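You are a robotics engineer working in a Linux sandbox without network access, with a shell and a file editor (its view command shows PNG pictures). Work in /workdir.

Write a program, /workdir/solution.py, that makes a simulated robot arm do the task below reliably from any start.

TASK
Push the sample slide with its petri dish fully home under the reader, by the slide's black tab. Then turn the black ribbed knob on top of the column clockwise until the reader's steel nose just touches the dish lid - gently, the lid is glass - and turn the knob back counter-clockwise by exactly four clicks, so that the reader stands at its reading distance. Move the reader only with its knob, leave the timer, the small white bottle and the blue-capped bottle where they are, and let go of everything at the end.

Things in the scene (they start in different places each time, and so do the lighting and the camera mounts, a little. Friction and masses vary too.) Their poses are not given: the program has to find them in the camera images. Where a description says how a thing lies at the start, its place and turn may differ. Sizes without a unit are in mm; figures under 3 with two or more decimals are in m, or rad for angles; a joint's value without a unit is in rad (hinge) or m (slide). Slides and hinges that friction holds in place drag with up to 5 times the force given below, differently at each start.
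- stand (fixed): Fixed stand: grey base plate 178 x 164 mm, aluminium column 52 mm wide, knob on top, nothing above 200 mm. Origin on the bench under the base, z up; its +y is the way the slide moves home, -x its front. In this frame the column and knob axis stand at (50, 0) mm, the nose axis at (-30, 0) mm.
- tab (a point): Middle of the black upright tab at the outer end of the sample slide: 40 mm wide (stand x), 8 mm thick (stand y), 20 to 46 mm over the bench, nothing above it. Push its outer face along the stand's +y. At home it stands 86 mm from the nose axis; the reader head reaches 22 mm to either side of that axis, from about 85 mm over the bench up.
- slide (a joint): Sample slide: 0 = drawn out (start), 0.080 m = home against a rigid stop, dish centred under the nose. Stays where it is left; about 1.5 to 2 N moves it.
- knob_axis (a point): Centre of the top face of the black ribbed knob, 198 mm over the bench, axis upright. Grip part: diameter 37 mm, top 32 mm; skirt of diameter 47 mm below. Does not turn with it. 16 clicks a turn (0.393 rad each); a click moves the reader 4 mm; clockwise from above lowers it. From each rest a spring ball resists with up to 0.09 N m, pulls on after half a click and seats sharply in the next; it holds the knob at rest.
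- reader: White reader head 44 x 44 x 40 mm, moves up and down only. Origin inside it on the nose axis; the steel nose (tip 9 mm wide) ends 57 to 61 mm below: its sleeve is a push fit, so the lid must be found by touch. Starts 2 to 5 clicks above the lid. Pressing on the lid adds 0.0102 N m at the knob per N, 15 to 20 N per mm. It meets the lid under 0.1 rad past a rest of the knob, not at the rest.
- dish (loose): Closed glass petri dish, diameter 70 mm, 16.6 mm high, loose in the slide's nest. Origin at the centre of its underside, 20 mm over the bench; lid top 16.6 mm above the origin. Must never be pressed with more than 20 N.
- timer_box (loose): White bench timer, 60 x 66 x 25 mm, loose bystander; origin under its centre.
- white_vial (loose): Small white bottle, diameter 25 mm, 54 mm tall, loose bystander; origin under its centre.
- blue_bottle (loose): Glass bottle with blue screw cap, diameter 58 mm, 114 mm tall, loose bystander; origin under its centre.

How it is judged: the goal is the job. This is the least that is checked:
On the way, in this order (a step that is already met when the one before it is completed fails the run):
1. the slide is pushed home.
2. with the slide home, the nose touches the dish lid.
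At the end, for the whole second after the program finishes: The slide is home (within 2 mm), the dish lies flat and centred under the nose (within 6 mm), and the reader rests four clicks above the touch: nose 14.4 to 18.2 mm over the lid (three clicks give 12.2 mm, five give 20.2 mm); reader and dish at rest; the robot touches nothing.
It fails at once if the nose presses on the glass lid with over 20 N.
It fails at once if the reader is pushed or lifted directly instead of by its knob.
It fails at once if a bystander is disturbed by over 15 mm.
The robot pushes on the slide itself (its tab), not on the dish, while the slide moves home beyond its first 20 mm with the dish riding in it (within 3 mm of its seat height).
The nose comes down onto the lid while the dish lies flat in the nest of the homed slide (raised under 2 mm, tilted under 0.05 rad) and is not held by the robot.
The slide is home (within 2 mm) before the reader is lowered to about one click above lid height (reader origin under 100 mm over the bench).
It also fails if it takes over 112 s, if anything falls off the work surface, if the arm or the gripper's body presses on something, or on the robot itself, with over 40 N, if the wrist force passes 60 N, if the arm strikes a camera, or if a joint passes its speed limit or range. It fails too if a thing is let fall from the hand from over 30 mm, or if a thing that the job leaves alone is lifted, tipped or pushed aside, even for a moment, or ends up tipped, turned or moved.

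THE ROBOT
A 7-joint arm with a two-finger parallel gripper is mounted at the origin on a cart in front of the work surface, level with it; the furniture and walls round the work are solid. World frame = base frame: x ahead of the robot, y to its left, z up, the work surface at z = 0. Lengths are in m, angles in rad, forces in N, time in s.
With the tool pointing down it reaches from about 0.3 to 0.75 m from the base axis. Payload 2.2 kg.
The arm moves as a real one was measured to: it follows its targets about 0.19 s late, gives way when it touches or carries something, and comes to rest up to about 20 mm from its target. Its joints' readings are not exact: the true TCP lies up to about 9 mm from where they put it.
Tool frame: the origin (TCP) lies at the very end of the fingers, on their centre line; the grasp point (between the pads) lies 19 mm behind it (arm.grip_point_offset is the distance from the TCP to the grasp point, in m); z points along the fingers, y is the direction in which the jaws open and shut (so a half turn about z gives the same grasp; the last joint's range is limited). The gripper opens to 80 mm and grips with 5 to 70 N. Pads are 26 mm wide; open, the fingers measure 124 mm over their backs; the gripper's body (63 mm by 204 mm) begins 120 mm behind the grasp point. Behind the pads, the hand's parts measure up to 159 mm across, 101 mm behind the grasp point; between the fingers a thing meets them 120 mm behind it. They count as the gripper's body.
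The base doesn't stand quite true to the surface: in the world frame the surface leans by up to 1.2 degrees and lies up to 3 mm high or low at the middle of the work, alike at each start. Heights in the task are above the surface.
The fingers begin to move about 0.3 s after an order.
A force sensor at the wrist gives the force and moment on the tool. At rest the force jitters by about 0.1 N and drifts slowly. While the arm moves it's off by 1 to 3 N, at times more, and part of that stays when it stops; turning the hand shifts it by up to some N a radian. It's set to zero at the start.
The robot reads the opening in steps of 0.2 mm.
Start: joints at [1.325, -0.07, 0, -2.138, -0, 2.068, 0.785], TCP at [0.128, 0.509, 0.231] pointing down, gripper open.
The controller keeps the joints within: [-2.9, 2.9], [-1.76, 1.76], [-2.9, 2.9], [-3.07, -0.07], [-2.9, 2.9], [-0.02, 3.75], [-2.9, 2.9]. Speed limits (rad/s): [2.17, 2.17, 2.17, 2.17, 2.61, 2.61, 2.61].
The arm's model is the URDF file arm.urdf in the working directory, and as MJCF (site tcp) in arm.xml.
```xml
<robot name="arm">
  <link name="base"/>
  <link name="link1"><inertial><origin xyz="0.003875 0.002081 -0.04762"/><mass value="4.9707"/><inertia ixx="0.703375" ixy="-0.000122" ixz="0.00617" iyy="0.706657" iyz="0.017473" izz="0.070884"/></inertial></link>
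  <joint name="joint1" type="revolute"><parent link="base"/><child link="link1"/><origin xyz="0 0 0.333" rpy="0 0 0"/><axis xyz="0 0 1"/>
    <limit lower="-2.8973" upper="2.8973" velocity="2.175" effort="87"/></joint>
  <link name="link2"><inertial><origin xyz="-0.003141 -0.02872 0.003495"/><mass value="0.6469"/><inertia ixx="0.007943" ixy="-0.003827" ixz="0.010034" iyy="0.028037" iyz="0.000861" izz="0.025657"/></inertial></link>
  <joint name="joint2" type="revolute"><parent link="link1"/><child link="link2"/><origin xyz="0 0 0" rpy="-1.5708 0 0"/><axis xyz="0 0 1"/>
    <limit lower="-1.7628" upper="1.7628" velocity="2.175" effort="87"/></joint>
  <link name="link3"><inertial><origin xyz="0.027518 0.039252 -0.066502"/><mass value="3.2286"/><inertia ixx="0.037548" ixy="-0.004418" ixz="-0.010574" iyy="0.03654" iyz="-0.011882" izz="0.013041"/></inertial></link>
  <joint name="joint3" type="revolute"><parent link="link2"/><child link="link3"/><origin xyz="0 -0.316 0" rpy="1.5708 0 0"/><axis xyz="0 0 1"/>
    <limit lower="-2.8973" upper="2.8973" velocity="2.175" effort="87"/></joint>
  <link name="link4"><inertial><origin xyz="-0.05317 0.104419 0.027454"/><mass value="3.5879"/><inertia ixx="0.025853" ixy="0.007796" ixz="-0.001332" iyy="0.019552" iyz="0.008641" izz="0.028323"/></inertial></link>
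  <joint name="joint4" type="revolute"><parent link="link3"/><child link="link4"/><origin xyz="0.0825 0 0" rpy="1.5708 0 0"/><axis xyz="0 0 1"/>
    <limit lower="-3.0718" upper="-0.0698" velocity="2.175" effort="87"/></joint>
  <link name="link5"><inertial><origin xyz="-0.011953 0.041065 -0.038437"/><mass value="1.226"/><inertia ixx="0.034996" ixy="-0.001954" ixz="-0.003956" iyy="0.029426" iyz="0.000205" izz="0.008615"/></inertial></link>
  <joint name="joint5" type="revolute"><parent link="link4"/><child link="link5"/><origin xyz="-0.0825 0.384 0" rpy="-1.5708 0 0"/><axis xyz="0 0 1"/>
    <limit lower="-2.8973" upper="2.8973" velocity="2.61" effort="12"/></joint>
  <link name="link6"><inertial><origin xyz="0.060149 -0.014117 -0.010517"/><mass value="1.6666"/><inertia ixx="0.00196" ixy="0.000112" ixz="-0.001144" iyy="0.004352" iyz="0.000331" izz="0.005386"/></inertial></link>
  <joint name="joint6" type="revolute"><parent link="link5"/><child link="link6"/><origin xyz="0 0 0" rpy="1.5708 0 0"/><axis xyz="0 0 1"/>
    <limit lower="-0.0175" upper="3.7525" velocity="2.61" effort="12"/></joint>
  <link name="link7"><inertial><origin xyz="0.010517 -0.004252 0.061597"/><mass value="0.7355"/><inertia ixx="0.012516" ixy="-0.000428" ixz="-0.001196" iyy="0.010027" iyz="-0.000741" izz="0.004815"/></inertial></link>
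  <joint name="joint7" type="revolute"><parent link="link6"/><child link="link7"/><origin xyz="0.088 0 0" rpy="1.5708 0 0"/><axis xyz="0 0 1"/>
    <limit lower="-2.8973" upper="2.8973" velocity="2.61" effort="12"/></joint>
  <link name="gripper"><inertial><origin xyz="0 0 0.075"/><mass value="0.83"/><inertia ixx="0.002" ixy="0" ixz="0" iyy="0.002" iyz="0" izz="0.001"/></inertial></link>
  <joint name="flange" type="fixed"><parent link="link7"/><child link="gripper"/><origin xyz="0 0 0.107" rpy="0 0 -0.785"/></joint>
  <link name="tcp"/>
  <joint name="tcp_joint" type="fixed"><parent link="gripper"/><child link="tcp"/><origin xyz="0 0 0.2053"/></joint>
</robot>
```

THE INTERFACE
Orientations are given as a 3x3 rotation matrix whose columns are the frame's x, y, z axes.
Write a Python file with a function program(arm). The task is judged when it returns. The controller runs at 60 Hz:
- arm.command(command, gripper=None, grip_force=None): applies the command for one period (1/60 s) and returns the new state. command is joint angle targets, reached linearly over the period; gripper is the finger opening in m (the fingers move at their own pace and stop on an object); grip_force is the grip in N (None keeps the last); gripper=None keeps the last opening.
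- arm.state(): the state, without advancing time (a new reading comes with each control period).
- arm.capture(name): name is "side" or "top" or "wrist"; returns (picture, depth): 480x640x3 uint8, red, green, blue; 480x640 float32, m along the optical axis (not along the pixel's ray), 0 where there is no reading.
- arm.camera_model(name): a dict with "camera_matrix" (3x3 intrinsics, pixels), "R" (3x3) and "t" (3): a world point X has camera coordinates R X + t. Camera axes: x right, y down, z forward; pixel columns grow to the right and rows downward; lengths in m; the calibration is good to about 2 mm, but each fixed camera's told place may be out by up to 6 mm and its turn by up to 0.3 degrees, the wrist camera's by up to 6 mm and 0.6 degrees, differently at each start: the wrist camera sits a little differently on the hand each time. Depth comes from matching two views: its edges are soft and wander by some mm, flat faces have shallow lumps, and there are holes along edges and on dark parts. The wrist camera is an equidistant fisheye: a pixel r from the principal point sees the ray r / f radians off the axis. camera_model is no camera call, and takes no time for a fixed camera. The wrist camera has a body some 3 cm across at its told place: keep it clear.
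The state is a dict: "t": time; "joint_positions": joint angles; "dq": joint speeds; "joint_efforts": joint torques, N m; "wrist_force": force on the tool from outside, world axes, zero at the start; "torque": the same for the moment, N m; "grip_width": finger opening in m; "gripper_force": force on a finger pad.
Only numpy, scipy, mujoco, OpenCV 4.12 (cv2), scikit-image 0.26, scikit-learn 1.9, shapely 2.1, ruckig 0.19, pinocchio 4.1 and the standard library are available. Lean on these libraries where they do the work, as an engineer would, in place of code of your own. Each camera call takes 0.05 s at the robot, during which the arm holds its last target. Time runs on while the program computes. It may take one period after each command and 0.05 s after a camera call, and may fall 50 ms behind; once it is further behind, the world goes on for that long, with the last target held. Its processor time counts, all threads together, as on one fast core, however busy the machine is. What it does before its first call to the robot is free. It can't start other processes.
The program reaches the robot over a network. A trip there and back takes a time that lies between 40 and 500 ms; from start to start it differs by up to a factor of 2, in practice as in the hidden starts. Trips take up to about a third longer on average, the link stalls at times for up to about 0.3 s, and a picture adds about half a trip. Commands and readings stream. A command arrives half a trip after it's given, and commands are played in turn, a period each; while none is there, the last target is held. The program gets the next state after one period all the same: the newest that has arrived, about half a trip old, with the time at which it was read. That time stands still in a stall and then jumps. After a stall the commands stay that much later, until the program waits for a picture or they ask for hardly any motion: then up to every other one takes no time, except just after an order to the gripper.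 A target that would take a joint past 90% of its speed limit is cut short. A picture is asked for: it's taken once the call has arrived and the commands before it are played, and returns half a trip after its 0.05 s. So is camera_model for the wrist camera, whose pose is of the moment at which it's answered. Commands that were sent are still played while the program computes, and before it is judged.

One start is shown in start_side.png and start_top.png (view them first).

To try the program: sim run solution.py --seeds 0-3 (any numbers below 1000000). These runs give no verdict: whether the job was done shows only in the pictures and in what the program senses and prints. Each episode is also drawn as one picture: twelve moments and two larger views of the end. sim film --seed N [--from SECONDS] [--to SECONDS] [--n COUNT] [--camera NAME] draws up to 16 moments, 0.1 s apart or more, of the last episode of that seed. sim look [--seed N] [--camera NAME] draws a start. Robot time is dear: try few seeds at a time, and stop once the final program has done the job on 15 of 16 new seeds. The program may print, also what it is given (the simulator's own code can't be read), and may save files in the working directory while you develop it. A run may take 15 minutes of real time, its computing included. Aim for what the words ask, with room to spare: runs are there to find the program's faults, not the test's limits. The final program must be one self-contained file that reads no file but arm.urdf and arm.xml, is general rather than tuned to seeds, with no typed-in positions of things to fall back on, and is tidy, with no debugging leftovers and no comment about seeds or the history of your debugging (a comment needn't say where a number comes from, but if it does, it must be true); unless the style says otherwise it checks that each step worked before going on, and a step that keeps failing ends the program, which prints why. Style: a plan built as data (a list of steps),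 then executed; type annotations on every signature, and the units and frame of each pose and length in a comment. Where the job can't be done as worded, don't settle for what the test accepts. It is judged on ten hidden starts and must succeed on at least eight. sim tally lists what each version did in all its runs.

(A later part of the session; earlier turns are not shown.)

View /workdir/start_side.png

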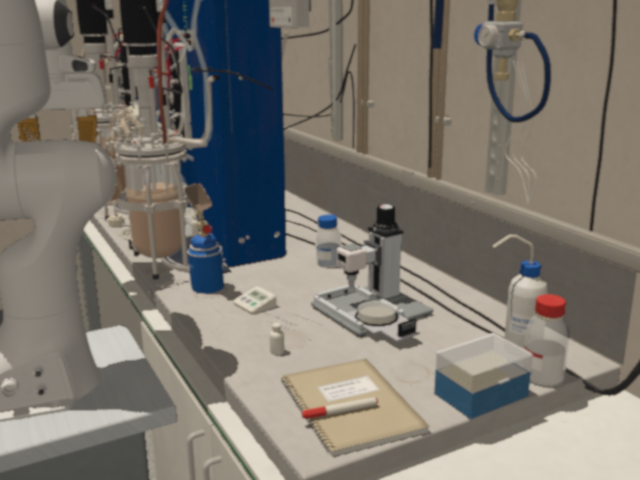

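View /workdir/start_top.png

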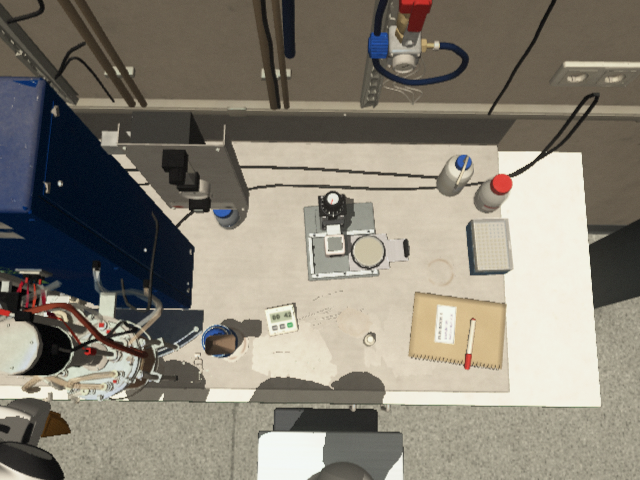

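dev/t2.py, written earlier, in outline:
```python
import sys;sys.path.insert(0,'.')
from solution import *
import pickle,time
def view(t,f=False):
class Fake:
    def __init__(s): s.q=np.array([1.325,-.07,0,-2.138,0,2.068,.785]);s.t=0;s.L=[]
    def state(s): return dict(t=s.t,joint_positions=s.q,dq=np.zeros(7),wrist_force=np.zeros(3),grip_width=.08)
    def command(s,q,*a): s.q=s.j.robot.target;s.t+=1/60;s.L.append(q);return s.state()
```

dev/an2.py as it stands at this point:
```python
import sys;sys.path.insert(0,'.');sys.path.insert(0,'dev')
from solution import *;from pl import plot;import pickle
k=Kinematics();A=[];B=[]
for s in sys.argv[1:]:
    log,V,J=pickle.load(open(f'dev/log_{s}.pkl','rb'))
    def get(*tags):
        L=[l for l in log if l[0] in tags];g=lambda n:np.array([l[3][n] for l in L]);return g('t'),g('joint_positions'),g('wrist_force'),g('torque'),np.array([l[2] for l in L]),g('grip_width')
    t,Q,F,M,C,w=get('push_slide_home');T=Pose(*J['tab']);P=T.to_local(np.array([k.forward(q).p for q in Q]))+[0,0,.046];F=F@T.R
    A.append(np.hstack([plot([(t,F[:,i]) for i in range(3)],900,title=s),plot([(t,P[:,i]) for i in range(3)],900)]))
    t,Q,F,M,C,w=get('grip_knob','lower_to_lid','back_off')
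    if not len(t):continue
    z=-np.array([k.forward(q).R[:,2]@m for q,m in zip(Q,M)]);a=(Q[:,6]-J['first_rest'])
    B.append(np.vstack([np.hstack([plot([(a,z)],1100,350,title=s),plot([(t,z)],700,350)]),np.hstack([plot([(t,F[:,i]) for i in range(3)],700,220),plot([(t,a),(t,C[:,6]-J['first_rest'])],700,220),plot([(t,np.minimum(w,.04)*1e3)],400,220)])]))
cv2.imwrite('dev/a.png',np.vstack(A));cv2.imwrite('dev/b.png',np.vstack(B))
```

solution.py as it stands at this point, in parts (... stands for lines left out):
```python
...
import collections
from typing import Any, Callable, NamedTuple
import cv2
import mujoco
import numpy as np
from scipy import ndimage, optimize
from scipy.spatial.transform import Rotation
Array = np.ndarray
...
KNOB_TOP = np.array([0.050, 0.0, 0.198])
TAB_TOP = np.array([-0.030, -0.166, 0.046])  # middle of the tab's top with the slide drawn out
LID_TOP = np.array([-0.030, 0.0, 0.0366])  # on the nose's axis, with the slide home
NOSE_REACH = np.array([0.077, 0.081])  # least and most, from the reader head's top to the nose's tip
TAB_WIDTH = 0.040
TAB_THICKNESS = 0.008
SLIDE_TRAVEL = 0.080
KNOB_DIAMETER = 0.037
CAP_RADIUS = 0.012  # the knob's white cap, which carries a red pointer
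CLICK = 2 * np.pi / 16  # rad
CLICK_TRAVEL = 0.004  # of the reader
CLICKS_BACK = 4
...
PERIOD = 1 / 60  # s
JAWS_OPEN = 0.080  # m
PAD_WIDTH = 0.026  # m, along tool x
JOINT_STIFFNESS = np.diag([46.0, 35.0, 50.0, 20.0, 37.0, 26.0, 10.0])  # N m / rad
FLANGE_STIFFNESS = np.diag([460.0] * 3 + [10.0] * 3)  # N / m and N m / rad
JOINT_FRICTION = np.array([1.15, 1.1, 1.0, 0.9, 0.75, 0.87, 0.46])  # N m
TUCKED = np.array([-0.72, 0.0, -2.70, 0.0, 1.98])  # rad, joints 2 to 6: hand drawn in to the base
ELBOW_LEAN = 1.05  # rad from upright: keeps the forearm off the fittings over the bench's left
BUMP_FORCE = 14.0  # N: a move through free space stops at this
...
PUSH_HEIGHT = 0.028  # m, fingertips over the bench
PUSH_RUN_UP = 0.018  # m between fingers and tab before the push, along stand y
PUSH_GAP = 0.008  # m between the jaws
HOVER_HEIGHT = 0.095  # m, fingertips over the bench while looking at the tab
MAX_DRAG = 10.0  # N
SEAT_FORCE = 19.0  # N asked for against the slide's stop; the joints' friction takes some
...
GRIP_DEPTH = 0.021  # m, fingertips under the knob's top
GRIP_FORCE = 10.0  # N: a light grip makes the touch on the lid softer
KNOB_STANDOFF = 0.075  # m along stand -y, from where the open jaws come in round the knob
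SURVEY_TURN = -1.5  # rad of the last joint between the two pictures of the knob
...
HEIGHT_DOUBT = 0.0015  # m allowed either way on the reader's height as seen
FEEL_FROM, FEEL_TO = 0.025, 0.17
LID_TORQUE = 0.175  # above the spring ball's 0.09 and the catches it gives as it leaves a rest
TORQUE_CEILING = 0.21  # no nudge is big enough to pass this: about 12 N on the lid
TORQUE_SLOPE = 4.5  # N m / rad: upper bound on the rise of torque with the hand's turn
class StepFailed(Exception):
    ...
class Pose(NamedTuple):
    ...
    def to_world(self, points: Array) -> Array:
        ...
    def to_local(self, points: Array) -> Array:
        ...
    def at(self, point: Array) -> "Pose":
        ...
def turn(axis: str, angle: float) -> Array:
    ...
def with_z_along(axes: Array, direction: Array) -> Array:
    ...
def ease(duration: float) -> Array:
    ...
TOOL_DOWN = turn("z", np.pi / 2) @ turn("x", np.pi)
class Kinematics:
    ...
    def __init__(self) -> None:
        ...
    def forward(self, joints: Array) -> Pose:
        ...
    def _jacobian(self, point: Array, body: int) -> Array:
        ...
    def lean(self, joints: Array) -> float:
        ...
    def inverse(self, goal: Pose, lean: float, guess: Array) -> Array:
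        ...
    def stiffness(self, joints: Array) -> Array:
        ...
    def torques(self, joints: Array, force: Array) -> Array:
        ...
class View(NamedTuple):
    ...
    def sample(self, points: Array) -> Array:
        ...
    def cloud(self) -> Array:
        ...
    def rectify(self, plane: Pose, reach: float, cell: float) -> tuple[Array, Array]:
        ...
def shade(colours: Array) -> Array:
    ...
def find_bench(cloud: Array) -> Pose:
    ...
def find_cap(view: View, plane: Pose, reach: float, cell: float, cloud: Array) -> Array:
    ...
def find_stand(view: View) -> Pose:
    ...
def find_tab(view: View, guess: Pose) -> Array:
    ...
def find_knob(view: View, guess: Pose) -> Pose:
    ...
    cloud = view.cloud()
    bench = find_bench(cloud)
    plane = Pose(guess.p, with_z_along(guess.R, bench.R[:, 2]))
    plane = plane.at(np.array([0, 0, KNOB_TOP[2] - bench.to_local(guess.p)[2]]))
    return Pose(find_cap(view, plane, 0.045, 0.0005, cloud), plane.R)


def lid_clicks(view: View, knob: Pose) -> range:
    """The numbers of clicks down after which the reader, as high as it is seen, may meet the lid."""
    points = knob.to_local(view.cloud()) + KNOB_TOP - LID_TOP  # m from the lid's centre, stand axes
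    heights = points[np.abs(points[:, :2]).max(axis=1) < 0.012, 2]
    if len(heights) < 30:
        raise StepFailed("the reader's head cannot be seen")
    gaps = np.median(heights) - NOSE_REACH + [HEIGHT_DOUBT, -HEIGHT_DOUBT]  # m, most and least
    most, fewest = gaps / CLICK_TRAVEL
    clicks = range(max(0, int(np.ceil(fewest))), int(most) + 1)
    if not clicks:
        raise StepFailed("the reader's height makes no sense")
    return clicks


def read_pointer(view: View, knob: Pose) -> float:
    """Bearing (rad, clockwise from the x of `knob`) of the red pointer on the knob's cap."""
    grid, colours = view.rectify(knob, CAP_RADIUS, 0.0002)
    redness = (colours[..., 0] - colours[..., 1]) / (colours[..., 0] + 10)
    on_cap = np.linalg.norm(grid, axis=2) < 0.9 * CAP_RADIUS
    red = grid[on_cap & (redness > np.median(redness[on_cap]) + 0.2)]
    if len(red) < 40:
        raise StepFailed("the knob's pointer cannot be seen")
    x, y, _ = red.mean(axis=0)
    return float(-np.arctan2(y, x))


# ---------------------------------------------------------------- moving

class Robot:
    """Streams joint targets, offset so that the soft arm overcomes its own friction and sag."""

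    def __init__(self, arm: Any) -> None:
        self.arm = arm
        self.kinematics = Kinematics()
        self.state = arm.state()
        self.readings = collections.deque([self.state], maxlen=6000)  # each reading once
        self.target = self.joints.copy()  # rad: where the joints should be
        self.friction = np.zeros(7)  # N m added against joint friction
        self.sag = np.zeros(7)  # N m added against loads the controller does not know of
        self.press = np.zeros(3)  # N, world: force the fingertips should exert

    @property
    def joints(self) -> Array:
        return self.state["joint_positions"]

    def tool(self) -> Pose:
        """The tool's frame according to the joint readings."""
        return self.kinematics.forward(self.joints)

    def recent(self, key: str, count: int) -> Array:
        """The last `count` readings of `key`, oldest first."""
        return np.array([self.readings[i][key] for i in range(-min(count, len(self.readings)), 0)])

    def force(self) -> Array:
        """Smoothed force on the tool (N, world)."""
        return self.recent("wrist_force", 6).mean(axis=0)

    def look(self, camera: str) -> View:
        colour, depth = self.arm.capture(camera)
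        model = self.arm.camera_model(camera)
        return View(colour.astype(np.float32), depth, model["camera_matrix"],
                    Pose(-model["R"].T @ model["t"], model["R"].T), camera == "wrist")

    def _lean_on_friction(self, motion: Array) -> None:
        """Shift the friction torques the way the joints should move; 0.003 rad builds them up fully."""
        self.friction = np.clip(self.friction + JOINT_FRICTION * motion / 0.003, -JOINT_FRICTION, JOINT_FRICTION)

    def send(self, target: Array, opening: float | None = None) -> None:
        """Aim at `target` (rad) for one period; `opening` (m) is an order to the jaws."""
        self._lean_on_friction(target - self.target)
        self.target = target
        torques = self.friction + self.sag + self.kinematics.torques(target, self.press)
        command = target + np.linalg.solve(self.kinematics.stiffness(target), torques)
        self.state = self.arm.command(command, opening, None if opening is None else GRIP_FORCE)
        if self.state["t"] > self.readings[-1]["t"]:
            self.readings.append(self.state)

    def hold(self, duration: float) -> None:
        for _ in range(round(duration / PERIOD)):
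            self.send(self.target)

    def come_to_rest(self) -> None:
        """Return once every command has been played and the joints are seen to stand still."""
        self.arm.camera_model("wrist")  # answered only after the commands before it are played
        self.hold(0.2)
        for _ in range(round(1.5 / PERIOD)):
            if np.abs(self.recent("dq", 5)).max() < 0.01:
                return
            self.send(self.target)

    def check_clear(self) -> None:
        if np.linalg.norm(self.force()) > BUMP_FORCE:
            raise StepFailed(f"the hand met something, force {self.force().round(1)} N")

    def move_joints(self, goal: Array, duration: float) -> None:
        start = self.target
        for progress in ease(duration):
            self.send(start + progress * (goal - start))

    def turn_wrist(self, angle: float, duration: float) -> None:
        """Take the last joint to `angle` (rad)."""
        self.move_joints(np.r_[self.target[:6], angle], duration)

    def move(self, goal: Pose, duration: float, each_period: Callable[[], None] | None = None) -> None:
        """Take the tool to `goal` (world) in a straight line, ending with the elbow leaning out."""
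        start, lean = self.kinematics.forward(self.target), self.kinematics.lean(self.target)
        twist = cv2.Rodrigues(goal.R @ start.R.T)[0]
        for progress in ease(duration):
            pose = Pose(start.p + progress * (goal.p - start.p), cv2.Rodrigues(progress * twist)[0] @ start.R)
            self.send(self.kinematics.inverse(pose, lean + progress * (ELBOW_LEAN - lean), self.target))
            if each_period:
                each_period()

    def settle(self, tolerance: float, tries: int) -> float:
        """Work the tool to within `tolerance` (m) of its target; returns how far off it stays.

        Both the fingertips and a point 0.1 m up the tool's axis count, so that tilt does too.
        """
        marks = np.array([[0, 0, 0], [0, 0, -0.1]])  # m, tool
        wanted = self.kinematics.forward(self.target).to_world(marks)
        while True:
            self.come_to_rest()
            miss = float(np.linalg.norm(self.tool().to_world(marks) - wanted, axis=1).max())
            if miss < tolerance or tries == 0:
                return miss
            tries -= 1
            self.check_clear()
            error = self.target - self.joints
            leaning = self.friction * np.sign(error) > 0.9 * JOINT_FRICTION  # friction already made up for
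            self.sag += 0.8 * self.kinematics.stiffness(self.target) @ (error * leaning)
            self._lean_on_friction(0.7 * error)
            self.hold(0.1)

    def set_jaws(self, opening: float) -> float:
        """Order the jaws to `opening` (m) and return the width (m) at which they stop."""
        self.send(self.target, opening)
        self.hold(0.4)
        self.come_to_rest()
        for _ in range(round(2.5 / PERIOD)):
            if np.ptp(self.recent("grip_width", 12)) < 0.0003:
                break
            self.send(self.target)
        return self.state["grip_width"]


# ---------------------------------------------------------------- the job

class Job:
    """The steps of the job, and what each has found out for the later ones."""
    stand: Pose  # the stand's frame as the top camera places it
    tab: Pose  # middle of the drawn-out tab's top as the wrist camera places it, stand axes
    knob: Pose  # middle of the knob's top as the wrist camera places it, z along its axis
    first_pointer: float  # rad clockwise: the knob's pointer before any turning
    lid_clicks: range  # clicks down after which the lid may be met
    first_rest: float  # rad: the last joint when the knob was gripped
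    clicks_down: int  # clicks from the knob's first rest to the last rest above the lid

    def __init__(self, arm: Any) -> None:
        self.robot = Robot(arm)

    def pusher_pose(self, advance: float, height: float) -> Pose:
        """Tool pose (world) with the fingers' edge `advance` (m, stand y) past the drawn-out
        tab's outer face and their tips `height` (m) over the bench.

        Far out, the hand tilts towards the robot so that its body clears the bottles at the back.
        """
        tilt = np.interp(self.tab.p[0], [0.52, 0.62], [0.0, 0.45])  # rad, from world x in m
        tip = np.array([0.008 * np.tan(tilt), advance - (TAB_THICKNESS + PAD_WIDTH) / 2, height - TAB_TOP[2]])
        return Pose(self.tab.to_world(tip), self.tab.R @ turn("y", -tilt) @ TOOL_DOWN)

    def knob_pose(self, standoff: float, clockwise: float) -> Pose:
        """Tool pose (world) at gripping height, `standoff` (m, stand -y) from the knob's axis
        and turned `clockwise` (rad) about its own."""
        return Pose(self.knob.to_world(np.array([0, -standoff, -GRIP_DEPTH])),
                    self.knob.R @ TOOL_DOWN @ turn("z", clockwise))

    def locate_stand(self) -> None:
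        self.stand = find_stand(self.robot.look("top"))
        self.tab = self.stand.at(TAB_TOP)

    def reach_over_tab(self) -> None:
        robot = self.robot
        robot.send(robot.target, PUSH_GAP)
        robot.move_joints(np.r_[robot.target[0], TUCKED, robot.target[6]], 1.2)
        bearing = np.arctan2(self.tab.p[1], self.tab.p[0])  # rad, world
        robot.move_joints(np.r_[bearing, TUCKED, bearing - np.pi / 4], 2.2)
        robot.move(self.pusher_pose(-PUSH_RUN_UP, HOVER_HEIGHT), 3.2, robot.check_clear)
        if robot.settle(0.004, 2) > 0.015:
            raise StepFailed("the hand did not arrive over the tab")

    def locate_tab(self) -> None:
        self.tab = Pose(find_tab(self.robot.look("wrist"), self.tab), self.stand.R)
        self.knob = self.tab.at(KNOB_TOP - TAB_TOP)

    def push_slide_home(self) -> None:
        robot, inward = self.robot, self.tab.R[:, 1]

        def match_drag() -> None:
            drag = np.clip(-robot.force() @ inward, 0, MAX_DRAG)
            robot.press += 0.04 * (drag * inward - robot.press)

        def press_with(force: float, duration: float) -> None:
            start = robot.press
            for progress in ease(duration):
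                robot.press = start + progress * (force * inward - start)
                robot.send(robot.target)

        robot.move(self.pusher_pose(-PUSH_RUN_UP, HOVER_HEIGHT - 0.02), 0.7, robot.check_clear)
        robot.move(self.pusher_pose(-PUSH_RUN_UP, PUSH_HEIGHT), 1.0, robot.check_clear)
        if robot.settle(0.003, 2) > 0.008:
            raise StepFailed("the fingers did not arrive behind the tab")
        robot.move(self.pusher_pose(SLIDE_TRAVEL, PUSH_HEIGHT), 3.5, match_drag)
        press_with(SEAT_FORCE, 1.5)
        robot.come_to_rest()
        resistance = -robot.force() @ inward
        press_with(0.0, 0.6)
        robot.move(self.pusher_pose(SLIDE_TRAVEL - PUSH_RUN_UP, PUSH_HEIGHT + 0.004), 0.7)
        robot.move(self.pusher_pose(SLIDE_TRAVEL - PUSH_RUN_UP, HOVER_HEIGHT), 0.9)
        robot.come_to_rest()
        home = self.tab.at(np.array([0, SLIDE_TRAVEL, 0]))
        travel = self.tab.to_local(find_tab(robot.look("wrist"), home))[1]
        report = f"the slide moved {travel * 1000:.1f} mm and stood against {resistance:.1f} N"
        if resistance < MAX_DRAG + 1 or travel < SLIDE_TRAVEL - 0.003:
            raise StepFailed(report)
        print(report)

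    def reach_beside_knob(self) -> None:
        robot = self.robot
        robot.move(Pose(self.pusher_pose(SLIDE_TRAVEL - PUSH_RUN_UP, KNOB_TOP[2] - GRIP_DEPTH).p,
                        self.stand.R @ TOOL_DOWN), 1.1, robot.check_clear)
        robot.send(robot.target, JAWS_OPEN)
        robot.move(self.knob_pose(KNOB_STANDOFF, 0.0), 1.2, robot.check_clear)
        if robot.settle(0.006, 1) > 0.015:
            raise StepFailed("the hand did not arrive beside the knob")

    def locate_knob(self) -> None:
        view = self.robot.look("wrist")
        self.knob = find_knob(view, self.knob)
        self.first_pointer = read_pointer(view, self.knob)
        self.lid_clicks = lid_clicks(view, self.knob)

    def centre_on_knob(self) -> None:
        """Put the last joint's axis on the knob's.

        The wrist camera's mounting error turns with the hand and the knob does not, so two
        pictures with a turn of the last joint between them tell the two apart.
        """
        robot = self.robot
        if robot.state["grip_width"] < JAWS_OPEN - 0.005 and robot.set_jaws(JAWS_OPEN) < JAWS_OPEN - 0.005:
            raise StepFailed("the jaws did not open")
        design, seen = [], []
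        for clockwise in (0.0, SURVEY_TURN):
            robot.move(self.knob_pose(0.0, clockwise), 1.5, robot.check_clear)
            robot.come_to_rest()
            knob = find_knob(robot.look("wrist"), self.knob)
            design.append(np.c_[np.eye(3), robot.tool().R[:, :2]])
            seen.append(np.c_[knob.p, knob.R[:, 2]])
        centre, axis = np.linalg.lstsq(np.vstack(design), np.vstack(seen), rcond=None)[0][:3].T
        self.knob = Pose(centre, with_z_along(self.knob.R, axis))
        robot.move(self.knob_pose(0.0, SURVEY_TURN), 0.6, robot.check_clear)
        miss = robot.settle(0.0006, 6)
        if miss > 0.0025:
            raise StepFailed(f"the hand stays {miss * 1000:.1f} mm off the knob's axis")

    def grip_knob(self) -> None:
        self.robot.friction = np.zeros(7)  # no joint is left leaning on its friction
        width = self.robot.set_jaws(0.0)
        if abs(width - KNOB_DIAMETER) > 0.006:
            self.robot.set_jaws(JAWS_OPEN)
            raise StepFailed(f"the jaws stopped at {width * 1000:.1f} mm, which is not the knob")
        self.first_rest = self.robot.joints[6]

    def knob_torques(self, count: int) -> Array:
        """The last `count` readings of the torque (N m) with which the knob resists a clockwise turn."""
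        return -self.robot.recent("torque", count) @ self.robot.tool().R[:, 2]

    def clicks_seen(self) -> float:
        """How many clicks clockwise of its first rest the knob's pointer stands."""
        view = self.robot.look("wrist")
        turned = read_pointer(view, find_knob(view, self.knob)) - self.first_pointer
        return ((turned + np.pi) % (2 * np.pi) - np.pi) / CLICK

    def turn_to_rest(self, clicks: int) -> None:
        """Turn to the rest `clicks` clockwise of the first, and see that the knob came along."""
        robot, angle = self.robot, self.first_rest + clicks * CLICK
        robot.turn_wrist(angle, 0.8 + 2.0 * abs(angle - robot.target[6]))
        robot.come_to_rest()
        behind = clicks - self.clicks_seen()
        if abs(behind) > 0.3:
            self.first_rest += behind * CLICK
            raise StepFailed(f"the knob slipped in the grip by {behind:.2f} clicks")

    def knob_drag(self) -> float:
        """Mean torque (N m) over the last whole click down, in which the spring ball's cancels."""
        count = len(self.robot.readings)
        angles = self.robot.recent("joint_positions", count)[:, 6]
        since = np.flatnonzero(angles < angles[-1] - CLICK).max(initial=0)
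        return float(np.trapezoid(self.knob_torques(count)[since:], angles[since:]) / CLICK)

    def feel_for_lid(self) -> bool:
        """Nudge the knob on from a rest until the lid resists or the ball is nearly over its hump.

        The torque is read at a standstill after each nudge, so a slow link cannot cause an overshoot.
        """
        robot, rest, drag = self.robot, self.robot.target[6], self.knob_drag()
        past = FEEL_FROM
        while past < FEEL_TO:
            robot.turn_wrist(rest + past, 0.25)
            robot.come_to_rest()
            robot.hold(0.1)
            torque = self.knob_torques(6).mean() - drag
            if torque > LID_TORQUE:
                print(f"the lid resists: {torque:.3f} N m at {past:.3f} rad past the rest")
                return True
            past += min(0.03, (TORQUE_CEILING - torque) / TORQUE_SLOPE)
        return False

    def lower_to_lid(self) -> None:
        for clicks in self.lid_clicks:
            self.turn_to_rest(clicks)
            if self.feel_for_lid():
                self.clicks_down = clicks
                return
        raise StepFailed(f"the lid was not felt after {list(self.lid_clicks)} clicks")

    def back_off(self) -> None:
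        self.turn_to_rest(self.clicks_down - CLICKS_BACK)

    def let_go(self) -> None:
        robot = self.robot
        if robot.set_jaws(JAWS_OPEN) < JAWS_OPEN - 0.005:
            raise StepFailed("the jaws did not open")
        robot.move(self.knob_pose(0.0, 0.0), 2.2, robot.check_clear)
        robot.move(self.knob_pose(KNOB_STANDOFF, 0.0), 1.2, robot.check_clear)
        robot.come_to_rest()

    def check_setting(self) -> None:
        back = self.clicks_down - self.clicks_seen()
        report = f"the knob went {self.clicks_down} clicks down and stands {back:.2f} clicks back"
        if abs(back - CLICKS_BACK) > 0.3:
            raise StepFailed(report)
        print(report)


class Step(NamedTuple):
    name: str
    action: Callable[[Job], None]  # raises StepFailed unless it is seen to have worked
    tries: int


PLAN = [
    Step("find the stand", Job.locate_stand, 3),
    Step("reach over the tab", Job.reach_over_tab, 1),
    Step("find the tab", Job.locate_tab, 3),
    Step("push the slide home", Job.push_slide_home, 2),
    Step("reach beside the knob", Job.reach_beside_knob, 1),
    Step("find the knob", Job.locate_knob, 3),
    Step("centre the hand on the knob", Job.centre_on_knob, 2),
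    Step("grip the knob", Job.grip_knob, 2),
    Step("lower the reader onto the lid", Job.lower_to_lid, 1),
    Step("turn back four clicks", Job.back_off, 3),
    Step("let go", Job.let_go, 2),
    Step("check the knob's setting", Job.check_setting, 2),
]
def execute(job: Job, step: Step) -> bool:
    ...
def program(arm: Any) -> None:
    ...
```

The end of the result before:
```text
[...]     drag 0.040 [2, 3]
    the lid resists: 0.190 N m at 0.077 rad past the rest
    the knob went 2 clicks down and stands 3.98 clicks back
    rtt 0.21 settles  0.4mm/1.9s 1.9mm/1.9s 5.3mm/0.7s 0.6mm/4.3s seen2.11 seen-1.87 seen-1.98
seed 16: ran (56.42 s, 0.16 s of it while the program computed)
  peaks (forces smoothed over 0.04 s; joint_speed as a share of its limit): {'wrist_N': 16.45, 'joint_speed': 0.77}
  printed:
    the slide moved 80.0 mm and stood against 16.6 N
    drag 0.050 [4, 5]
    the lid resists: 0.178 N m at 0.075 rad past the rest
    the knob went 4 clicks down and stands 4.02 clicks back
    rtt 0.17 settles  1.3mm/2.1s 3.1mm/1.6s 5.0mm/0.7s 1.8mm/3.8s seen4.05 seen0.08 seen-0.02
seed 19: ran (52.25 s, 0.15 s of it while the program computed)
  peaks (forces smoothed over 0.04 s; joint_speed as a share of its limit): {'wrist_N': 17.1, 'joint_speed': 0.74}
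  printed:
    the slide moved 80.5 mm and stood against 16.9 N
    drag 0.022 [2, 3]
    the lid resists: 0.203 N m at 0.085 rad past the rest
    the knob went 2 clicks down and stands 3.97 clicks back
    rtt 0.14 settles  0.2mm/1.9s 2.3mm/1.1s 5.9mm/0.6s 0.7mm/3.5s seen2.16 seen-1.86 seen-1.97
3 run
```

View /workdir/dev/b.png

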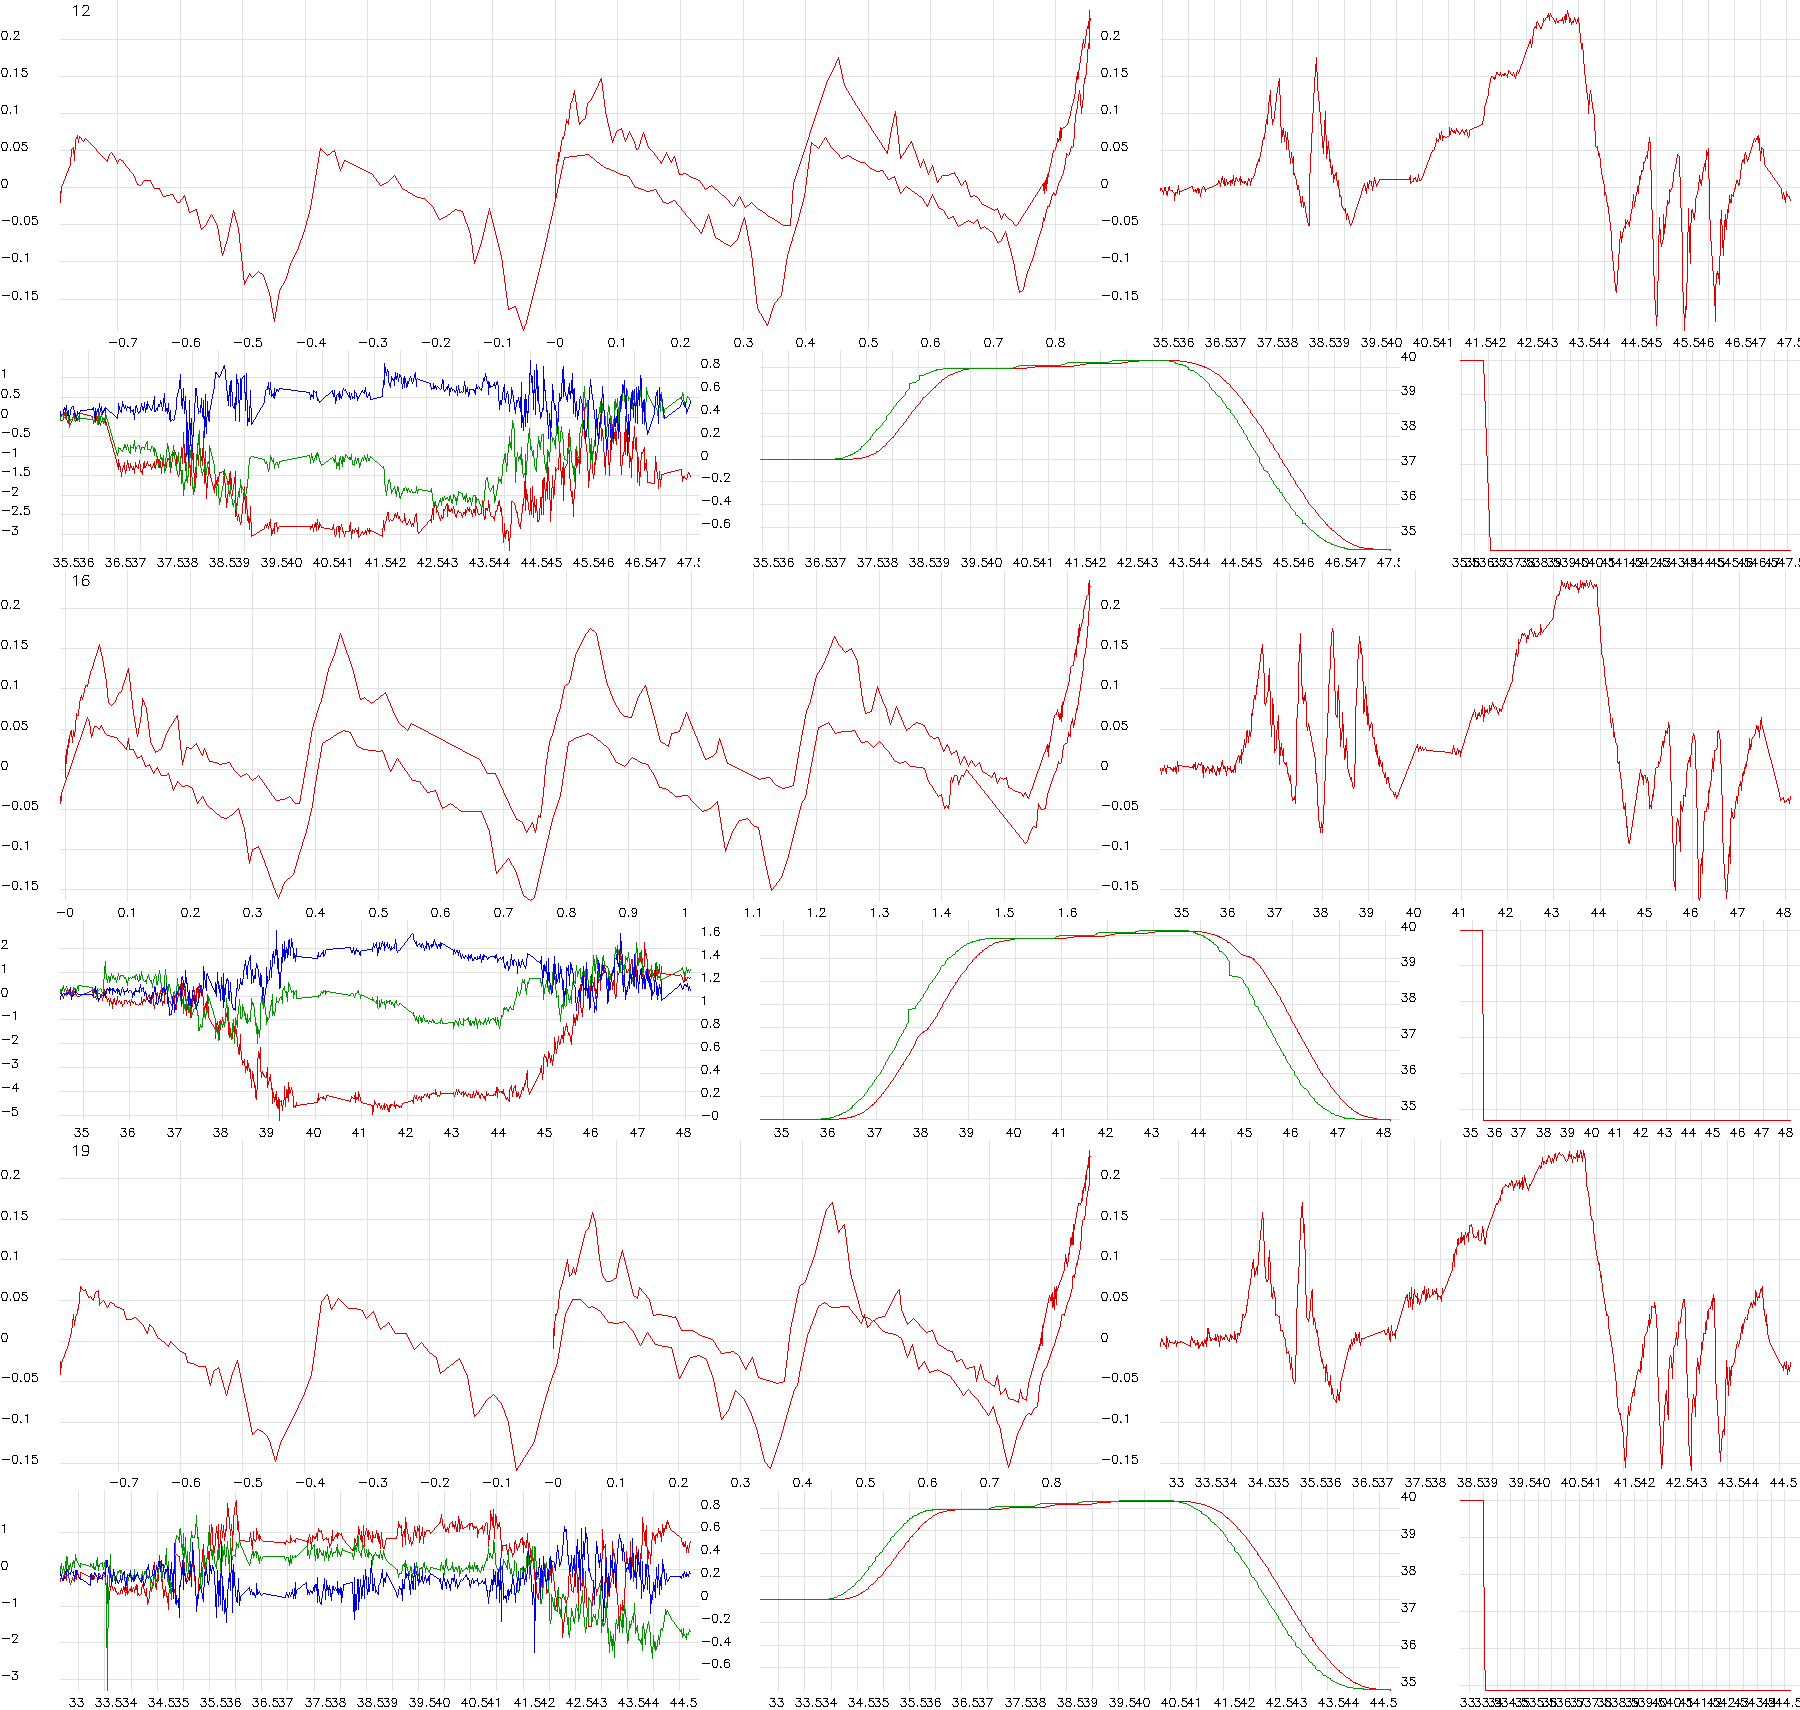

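```bash
cd /workdir; cat > dev/an4.py <<'E'
import sys;sys.path.insert(0,'.');sys.path.insert(0,'dev')
from solution import *;import pickle;from t2 import view
rows=[];k=Kinematics()
for s in sys.argv[1:]:
  log,V,J=pickle.load(open(f'dev/log_{s}.pkl','rb'));I=[];o=''
  for tag,n,d in V:
    if tag in('locate_knob','check_setting','back_off'):
        v=view(d,True);kn=find_knob(v,Pose(*J['knob']));c=kn.to_local(v.cloud())+KNOB_TOP;m=(abs(c[:,0]+.03)<.012)&(abs(c[:,1])<.012);m2=np.hypot(c[:,0]-.05,c[:,1])<.008
        if tag!='back_off':o+=' | top %.1f cap %.1f ptr %.2f'%(np.median(c[m,2])*1e3,np.median(c[m2,2])*1e3,read_pointer(v,kn)/CLICK)
        a=v.rectify(kn,.03,.0003)[1].copy();cv2.circle(a,(100,100),40,(0,255,0));I.append(a)
    if tag=='end':
        v=view(d);S=Pose(*J['stand']);p=S.to_world(LID_TOP+[0,0,.015]);z=v.camera.p-p;z[2]=0;z/=np.linalg.norm(z);x=np.array([0,0,-1.]);I.append(v.rectify(Pose(p,np.c_[x,np.cross(z,x),z]),.05,.0005)[1])
  L=[l[3] for l in log if l[0]=='lower_to_lid'];z=np.array([-k.forward(l['joint_positions']).R[:,2]@l['torque'] for l in L]);a=np.array([l['joint_positions'][6] for l in L])-J['first_rest'];m=a<J['clicks_down']*CLICK
  print(s,J['clicks_down'],list(J['lid_clicks']),o,'free peak %.3f touch peak %.3f'%(z[m].max(),ndimage.uniform_filter1d(z,3).max()))
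  rows.append(np.hstack(I[-4:]))
if len(rows)%2:rows.append(rows[0]*0)
cv2.imwrite('dev/a.png',np.vstack([np.hstack(rows[i:i+2]) for i in range(0,len(rows),2)])[...,::-1].astype('u1'))
E
sed -i "s/list(J\['lid_clicks'\])/list(J.get('lid_clicks',[]))/" dev/an4.py; python3 dev/an4.py 0 1 12 16 19; grep drawn dev/out.txt; cp $(grep 'seed 12 drawn' dev/out.txt | awk '{print $NF}') dev/b.png; sim film --seed 16 --from 7 --to 16 --n 6 --camera side
```

View /workdir/dev/a.png

View /workdir/dev/b.png

```text
0 3 []  | top 128.1 cap 197.1 ptr -6.05 | top 132.1 cap 197.1 ptr -7.04 free peak 0.148 touch peak 0.264
1 4 []  | top 133.3 cap 198.7 ptr -7.06 | top 133.2 cap 198.8 ptr -7.06 free peak 0.175 touch peak 0.367
12 2 [2, 3]  | top 124.8 cap 197.9 ptr -5.05 | top 132.8 cap 197.7 ptr -7.02 free peak 0.176 touch peak 0.232
16 4 [4, 5]  | top 133.4 cap 199.1 ptr -7.08 | top 133.5 cap 199.2 ptr -7.10 free peak 0.176 touch peak 0.232
19 2 [2, 3]  | top 125.2 cap 198.6 ptr -5.07 | top 133.2 cap 198.6 ptr -7.04 free peak 0.170 touch peak 0.226
seed 12 drawn, picture: /workdir/pics/film_32_12.png
seed 16 drawn, picture: /workdir/pics/film_32_16.png
seed 19 drawn, picture: /workdir/pics/film_32_19.png
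picture: /workdir/pics/part_0_16.png
Traceback (most recent call last):
  File "/workdir/dev/an4.py", line 17, in <module>
    cv2.imwrite('dev/a.png',np.vstack([np.hstack(rows[i:i+2]) for i in range(0,len(rows),2)])[...,::-1].astype('u1'))
                            ~~~~~~~~~^^^^^^^^^^^^^^^^^^^^^^^^^^^^^^^^^^^^^^^^^^^^^^^^^^^^^^^^
ValueError: all the input array dimensions except for the concatenation axis must match exactly, but along dimension 1, the array at index 0 has size 1206 and the array at index 1 has size 1608
```

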